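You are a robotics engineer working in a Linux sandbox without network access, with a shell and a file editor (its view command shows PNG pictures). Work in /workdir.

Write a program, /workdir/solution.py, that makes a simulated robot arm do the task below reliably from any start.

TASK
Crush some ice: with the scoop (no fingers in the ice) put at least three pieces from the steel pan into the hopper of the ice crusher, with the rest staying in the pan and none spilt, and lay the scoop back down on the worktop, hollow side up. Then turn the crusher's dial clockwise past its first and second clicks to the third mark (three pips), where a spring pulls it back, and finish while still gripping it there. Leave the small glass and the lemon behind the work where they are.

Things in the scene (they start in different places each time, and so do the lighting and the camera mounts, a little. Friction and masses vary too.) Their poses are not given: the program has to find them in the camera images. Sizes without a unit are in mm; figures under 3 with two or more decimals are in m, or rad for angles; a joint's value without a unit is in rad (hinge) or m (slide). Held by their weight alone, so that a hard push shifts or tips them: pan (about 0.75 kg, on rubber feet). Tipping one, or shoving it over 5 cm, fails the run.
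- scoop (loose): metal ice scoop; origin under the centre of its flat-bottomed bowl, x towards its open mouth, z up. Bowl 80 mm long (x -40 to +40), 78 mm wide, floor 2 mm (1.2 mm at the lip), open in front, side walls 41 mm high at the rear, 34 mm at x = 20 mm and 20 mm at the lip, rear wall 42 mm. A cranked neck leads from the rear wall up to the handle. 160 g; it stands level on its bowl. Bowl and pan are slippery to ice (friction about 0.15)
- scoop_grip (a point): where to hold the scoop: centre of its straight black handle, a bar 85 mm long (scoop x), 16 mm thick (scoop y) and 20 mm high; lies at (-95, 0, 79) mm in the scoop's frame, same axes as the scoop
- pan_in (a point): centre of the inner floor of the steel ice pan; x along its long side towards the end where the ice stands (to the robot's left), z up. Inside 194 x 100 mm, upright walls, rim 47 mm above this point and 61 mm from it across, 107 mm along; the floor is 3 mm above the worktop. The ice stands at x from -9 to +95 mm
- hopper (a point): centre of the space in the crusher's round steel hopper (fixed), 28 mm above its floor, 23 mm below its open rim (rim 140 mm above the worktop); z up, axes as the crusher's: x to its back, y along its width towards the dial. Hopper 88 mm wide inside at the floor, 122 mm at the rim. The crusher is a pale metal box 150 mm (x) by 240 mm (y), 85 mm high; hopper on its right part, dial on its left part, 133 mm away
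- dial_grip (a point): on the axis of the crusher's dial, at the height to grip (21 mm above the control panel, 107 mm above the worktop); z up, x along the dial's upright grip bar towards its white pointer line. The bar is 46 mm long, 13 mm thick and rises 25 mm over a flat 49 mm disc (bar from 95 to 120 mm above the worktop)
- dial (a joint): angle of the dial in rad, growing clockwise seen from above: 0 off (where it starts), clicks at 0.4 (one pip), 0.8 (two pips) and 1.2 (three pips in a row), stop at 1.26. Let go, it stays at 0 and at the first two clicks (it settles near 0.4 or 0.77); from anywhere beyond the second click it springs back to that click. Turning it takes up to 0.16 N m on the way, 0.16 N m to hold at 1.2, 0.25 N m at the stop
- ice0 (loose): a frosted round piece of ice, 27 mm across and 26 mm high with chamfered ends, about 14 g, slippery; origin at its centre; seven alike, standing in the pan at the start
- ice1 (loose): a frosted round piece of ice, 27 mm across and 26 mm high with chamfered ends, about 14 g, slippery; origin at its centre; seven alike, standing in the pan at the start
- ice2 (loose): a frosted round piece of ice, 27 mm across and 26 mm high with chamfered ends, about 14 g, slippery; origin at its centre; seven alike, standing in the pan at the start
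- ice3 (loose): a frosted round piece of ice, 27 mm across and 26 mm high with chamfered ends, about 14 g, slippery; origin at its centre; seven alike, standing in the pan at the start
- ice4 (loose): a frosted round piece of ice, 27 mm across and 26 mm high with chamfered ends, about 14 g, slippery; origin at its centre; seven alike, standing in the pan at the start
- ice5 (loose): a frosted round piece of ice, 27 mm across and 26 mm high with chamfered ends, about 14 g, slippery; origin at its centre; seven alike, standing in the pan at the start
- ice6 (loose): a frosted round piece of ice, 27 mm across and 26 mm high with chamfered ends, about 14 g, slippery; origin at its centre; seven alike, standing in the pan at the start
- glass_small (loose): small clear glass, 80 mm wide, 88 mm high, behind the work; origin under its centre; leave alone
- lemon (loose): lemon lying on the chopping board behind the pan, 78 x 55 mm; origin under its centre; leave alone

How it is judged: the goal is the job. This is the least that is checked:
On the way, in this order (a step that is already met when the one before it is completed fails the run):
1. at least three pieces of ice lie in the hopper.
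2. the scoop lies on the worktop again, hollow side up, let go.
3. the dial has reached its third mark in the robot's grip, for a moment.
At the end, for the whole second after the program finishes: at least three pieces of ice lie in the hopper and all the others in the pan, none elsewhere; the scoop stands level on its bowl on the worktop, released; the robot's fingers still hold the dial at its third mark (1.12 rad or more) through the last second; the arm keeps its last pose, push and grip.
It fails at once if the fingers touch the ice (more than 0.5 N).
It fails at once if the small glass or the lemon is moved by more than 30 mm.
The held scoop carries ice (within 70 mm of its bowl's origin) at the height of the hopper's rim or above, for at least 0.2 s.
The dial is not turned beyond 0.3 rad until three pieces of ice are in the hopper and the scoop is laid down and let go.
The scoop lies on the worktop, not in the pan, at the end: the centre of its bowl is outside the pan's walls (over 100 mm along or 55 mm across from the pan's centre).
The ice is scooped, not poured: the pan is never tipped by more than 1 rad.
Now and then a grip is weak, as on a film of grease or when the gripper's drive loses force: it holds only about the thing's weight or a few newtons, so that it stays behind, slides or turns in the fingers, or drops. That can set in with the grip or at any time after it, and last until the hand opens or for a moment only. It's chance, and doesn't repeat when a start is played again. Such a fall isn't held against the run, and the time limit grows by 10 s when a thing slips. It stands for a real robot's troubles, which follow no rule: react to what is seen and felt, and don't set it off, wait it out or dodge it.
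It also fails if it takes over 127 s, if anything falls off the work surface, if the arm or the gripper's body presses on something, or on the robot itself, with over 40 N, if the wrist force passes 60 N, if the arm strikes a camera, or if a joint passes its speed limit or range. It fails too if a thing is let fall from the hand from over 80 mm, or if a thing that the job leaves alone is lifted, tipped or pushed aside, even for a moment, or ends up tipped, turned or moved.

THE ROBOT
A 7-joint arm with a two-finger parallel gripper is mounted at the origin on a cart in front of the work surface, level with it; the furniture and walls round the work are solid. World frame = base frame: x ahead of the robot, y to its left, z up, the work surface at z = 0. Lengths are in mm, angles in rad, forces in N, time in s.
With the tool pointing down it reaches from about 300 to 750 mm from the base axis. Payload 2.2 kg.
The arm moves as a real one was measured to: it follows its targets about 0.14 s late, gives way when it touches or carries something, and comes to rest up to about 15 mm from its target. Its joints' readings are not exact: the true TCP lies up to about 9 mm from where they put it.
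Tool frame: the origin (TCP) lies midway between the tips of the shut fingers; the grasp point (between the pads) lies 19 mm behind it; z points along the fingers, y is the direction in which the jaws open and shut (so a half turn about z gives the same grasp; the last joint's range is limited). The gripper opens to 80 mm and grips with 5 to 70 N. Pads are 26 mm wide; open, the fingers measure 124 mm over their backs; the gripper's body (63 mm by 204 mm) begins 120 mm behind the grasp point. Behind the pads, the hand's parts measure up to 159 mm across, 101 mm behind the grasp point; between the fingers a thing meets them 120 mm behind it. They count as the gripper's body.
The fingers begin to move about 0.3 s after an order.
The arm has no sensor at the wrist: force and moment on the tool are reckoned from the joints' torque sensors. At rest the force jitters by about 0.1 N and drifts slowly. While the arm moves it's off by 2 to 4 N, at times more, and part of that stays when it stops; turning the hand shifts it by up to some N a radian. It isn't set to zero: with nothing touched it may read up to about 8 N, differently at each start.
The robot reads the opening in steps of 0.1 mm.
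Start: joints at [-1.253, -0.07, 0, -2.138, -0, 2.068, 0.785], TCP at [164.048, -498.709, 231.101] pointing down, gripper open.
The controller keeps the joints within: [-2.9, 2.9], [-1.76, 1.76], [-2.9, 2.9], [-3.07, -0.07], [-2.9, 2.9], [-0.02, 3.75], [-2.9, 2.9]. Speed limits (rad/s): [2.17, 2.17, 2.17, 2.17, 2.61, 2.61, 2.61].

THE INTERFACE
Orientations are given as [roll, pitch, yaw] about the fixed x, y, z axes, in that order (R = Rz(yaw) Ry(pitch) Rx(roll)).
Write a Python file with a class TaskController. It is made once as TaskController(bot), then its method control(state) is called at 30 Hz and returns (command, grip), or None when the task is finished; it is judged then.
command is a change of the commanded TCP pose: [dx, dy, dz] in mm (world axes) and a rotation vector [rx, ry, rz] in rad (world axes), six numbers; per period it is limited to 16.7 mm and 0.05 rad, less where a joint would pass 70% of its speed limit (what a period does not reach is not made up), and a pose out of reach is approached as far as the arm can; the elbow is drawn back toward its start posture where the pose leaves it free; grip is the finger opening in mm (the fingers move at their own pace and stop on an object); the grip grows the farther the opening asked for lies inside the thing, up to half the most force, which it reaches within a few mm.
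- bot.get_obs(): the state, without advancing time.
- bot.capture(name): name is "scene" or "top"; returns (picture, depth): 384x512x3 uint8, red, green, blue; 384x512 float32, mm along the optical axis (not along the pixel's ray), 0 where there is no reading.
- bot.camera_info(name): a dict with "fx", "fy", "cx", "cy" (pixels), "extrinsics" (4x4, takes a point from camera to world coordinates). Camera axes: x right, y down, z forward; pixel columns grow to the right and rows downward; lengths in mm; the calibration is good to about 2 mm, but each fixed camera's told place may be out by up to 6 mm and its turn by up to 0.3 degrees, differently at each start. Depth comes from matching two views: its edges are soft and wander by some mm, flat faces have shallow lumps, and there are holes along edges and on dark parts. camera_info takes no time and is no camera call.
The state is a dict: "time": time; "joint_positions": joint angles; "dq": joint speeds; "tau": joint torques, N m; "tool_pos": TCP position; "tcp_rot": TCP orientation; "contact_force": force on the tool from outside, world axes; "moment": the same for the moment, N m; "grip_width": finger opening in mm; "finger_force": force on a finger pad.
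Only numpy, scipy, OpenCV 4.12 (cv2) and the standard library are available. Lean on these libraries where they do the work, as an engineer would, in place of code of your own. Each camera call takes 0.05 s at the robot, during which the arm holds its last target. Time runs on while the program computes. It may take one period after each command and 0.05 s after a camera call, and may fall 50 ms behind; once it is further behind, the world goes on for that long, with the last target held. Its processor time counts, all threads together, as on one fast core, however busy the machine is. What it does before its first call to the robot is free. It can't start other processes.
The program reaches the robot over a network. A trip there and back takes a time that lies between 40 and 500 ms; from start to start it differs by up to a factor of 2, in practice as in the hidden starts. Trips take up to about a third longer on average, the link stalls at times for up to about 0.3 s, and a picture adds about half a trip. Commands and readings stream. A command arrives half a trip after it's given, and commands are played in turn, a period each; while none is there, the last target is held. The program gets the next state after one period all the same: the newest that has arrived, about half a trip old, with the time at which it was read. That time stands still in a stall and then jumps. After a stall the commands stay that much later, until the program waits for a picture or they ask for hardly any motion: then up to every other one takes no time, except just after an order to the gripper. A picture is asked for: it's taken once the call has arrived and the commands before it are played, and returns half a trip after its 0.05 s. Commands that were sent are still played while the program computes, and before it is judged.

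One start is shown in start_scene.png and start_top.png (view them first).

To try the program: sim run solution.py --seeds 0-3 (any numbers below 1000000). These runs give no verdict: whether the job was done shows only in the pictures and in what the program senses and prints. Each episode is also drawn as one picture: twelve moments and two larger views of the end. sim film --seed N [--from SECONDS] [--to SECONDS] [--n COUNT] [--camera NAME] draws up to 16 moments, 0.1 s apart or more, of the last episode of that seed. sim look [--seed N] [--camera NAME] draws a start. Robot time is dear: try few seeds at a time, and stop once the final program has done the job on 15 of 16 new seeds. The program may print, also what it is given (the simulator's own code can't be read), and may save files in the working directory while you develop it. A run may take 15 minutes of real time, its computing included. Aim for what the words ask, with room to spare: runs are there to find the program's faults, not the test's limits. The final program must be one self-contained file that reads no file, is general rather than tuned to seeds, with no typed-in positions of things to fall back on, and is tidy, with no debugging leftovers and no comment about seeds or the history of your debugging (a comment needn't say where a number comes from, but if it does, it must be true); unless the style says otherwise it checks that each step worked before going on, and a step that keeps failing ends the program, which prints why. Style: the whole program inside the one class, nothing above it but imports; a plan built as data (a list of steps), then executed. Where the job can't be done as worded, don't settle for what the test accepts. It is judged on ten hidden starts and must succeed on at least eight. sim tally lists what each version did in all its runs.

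View /workdir/start_scene.png

View /workdir/start_top.png

```bash
cd /workdir; ls -la; sim --help; sim run --help; sim look --help; sim film --help; nproc; python3 -c "import matplotlib; print(matplotlib.__version__)"
```

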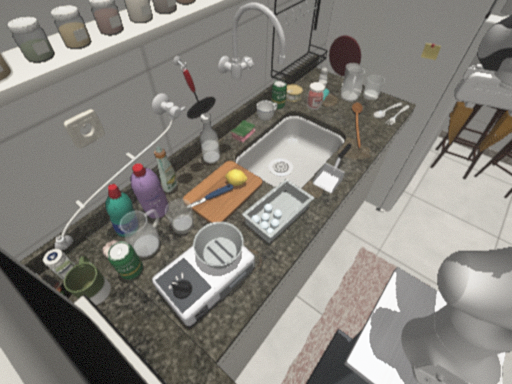

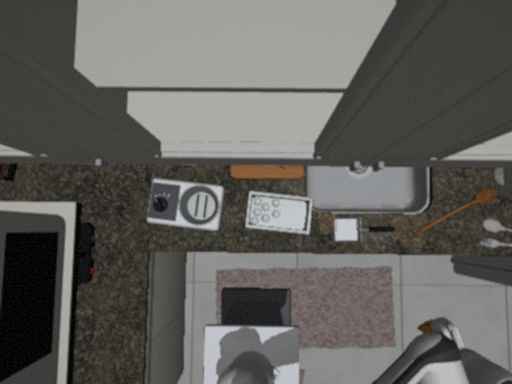

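```text
total 680
drwxr-xr-x  3 agent agent   4096 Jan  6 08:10 .
drwxr-xr-x 23 root  root    4096 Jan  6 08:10 ..
drwxr-xr-x  2 agent agent   4096 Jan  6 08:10 pics
-rw-r--r--  1 agent agent 356848 Jan  1  1970 start_scene.png
-rw-r--r--  1 agent agent 322453 Jan  1  1970 start_top.png
usage: sim [-h] {run,look,film,tally} ...

positional arguments:
  {run,look,film,tally}

options:
  -h, --help            show this help message and exit
usage: sim run [-h] [--seeds SEEDS] [--film] program

positional arguments:
  program

options:
  -h, --help     show this help message and exit
  --seeds SEEDS
  --film
usage: sim look [-h] [--seed SEED] [--camera CAMERA]

options:
  -h, --help       show this help message and exit
  --seed SEED
  --camera CAMERA
usage: sim film [-h] [--seed SEED] [--from START] [--to STOP] [--n N]
                [--camera CAMERA]

options:
  -h, --help       show this help message and exit
  --seed SEED
  --from START
  --to STOP
  --n N
  --camera CAMERA
4
Traceback (most recent call last):
  File "<string>", line 1, in <module>
    import matplotlib; print(matplotlib.__version__)
    ^^^^^^^^^^^^^^^^^
ModuleNotFoundError: No module named 'matplotlib'
```

```bash
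cd /workdir; mkdir -p data; cat > grab.py <<'E'
import numpy as np, pickle, os, time
class TaskController:
    def __init__(s, bot): s.bot=bot
    def control(s, st):
        d={'st':st}
        for n in ('top','scene'):
            d[n]=[s.bot.capture(n) for _ in range(3)]
            d[n+'_i']=s.bot.camera_info(n)
        print(st, s.bot.get_obs()['time'])
        print(d['top_i'],d['scene_i'])
        pickle.dump(d,open('/workdir/data/g%d.pkl'%len([f for f in os.listdir('/workdir/data') if f[0]=='g']),'wb'))
        return None
E
sim run grab.py --seeds 0-0; ls data pics; python3 -c "import cv2,scipy,numpy,sys;print(cv2.__version__,scipy.__version__,numpy.__version__,sys.version)"
```

```text
seed 0: ran (3.94 s)
  peaks (forces smoothed over 0.04 s; joint_speed as a share of its limit): {'wrist_N': 0.05, 'joint_speed': 0.0}
  printed:
    {'time': 0.0, 'joint_positions': array([-1.25300496e+00, -7.07686975e-02,  1.69316870e-05, -2.13834786e+00,
           -1.06312671e-07,  2.06784648e+00,  7.85009119e-01]), 'dq': array([-0.00267096, -0.0009025 , -0.00222911, -0.00018602,  0.00094815,
            0.00450401,  0.00055234]), 'tau': array([ -1.03138219, -28.55989814,  -1.04603932,  23.54967649,
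             0.27443009,   2.67318504,   0.04594068]), 'tool_pos': array([ 164.03417037, -498.64713386,  231.27924856]), 'tcp_rot': array([ 3.14159137e+00, -2.67320167e-04, -1.25299714e+00]), 'contact_force': array([ 1.58864783,  0.99788654, -1.54033831]), 'moment': array([ 0.16214953, -0.19684825,  0.03958766]), 'finger_force': 0.0, 'grip_width': 80.497} 2.525
    {'fx': 406.61391681528943, 'fy': 406.61391681528943, 'cx': 259.5487786296645, 'cy': 190.7464127747797, 'extrinsics': array([[ 2.67293343e-03, -9.95965463e-01,  8.96975539e-02,
             5.03843530e+02],
           [-9.99994981e-01, -2.81472107e-03, -1.45427563e-03,
            -2.29889883e+01],
           [ 1.70088190e-03, -8.96932166e-02, -9.95967988e-01,
             1.40450271e+03],
           [ 0.00000000e+00,  0.00000000e+00,  0.00000000e+00,
             1.00000000e+00]])} {'fx': 299.1748126333665, 'fy': 299.1748126333665, 'cx': 253.58468609526003, 'cy': 192.026229408447, 'extrinsics': array([[-7.97635082e-01, -4.61261243e-01,  3.88608211e-01,
             2.34203225e+02],
           [-6.02907107e-01,  6.27684950e-01, -4.92457738e-01,
             3.94328888e+02],
           [-1.67718571e-02, -6.27096221e-01, -7.78761218e-01,
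             8.04029994e+02],
           [ 0.00000000e+00,  0.00000000e+00,  0.00000000e+00,
             1.00000000e+00]])}
1 run
data:
g0.pkl

pics:
4.12.0 1.16.1 2.3.5 3.13.15 (main, Aug  5 2026, 12:25:43) [GCC 15.3.0]
```

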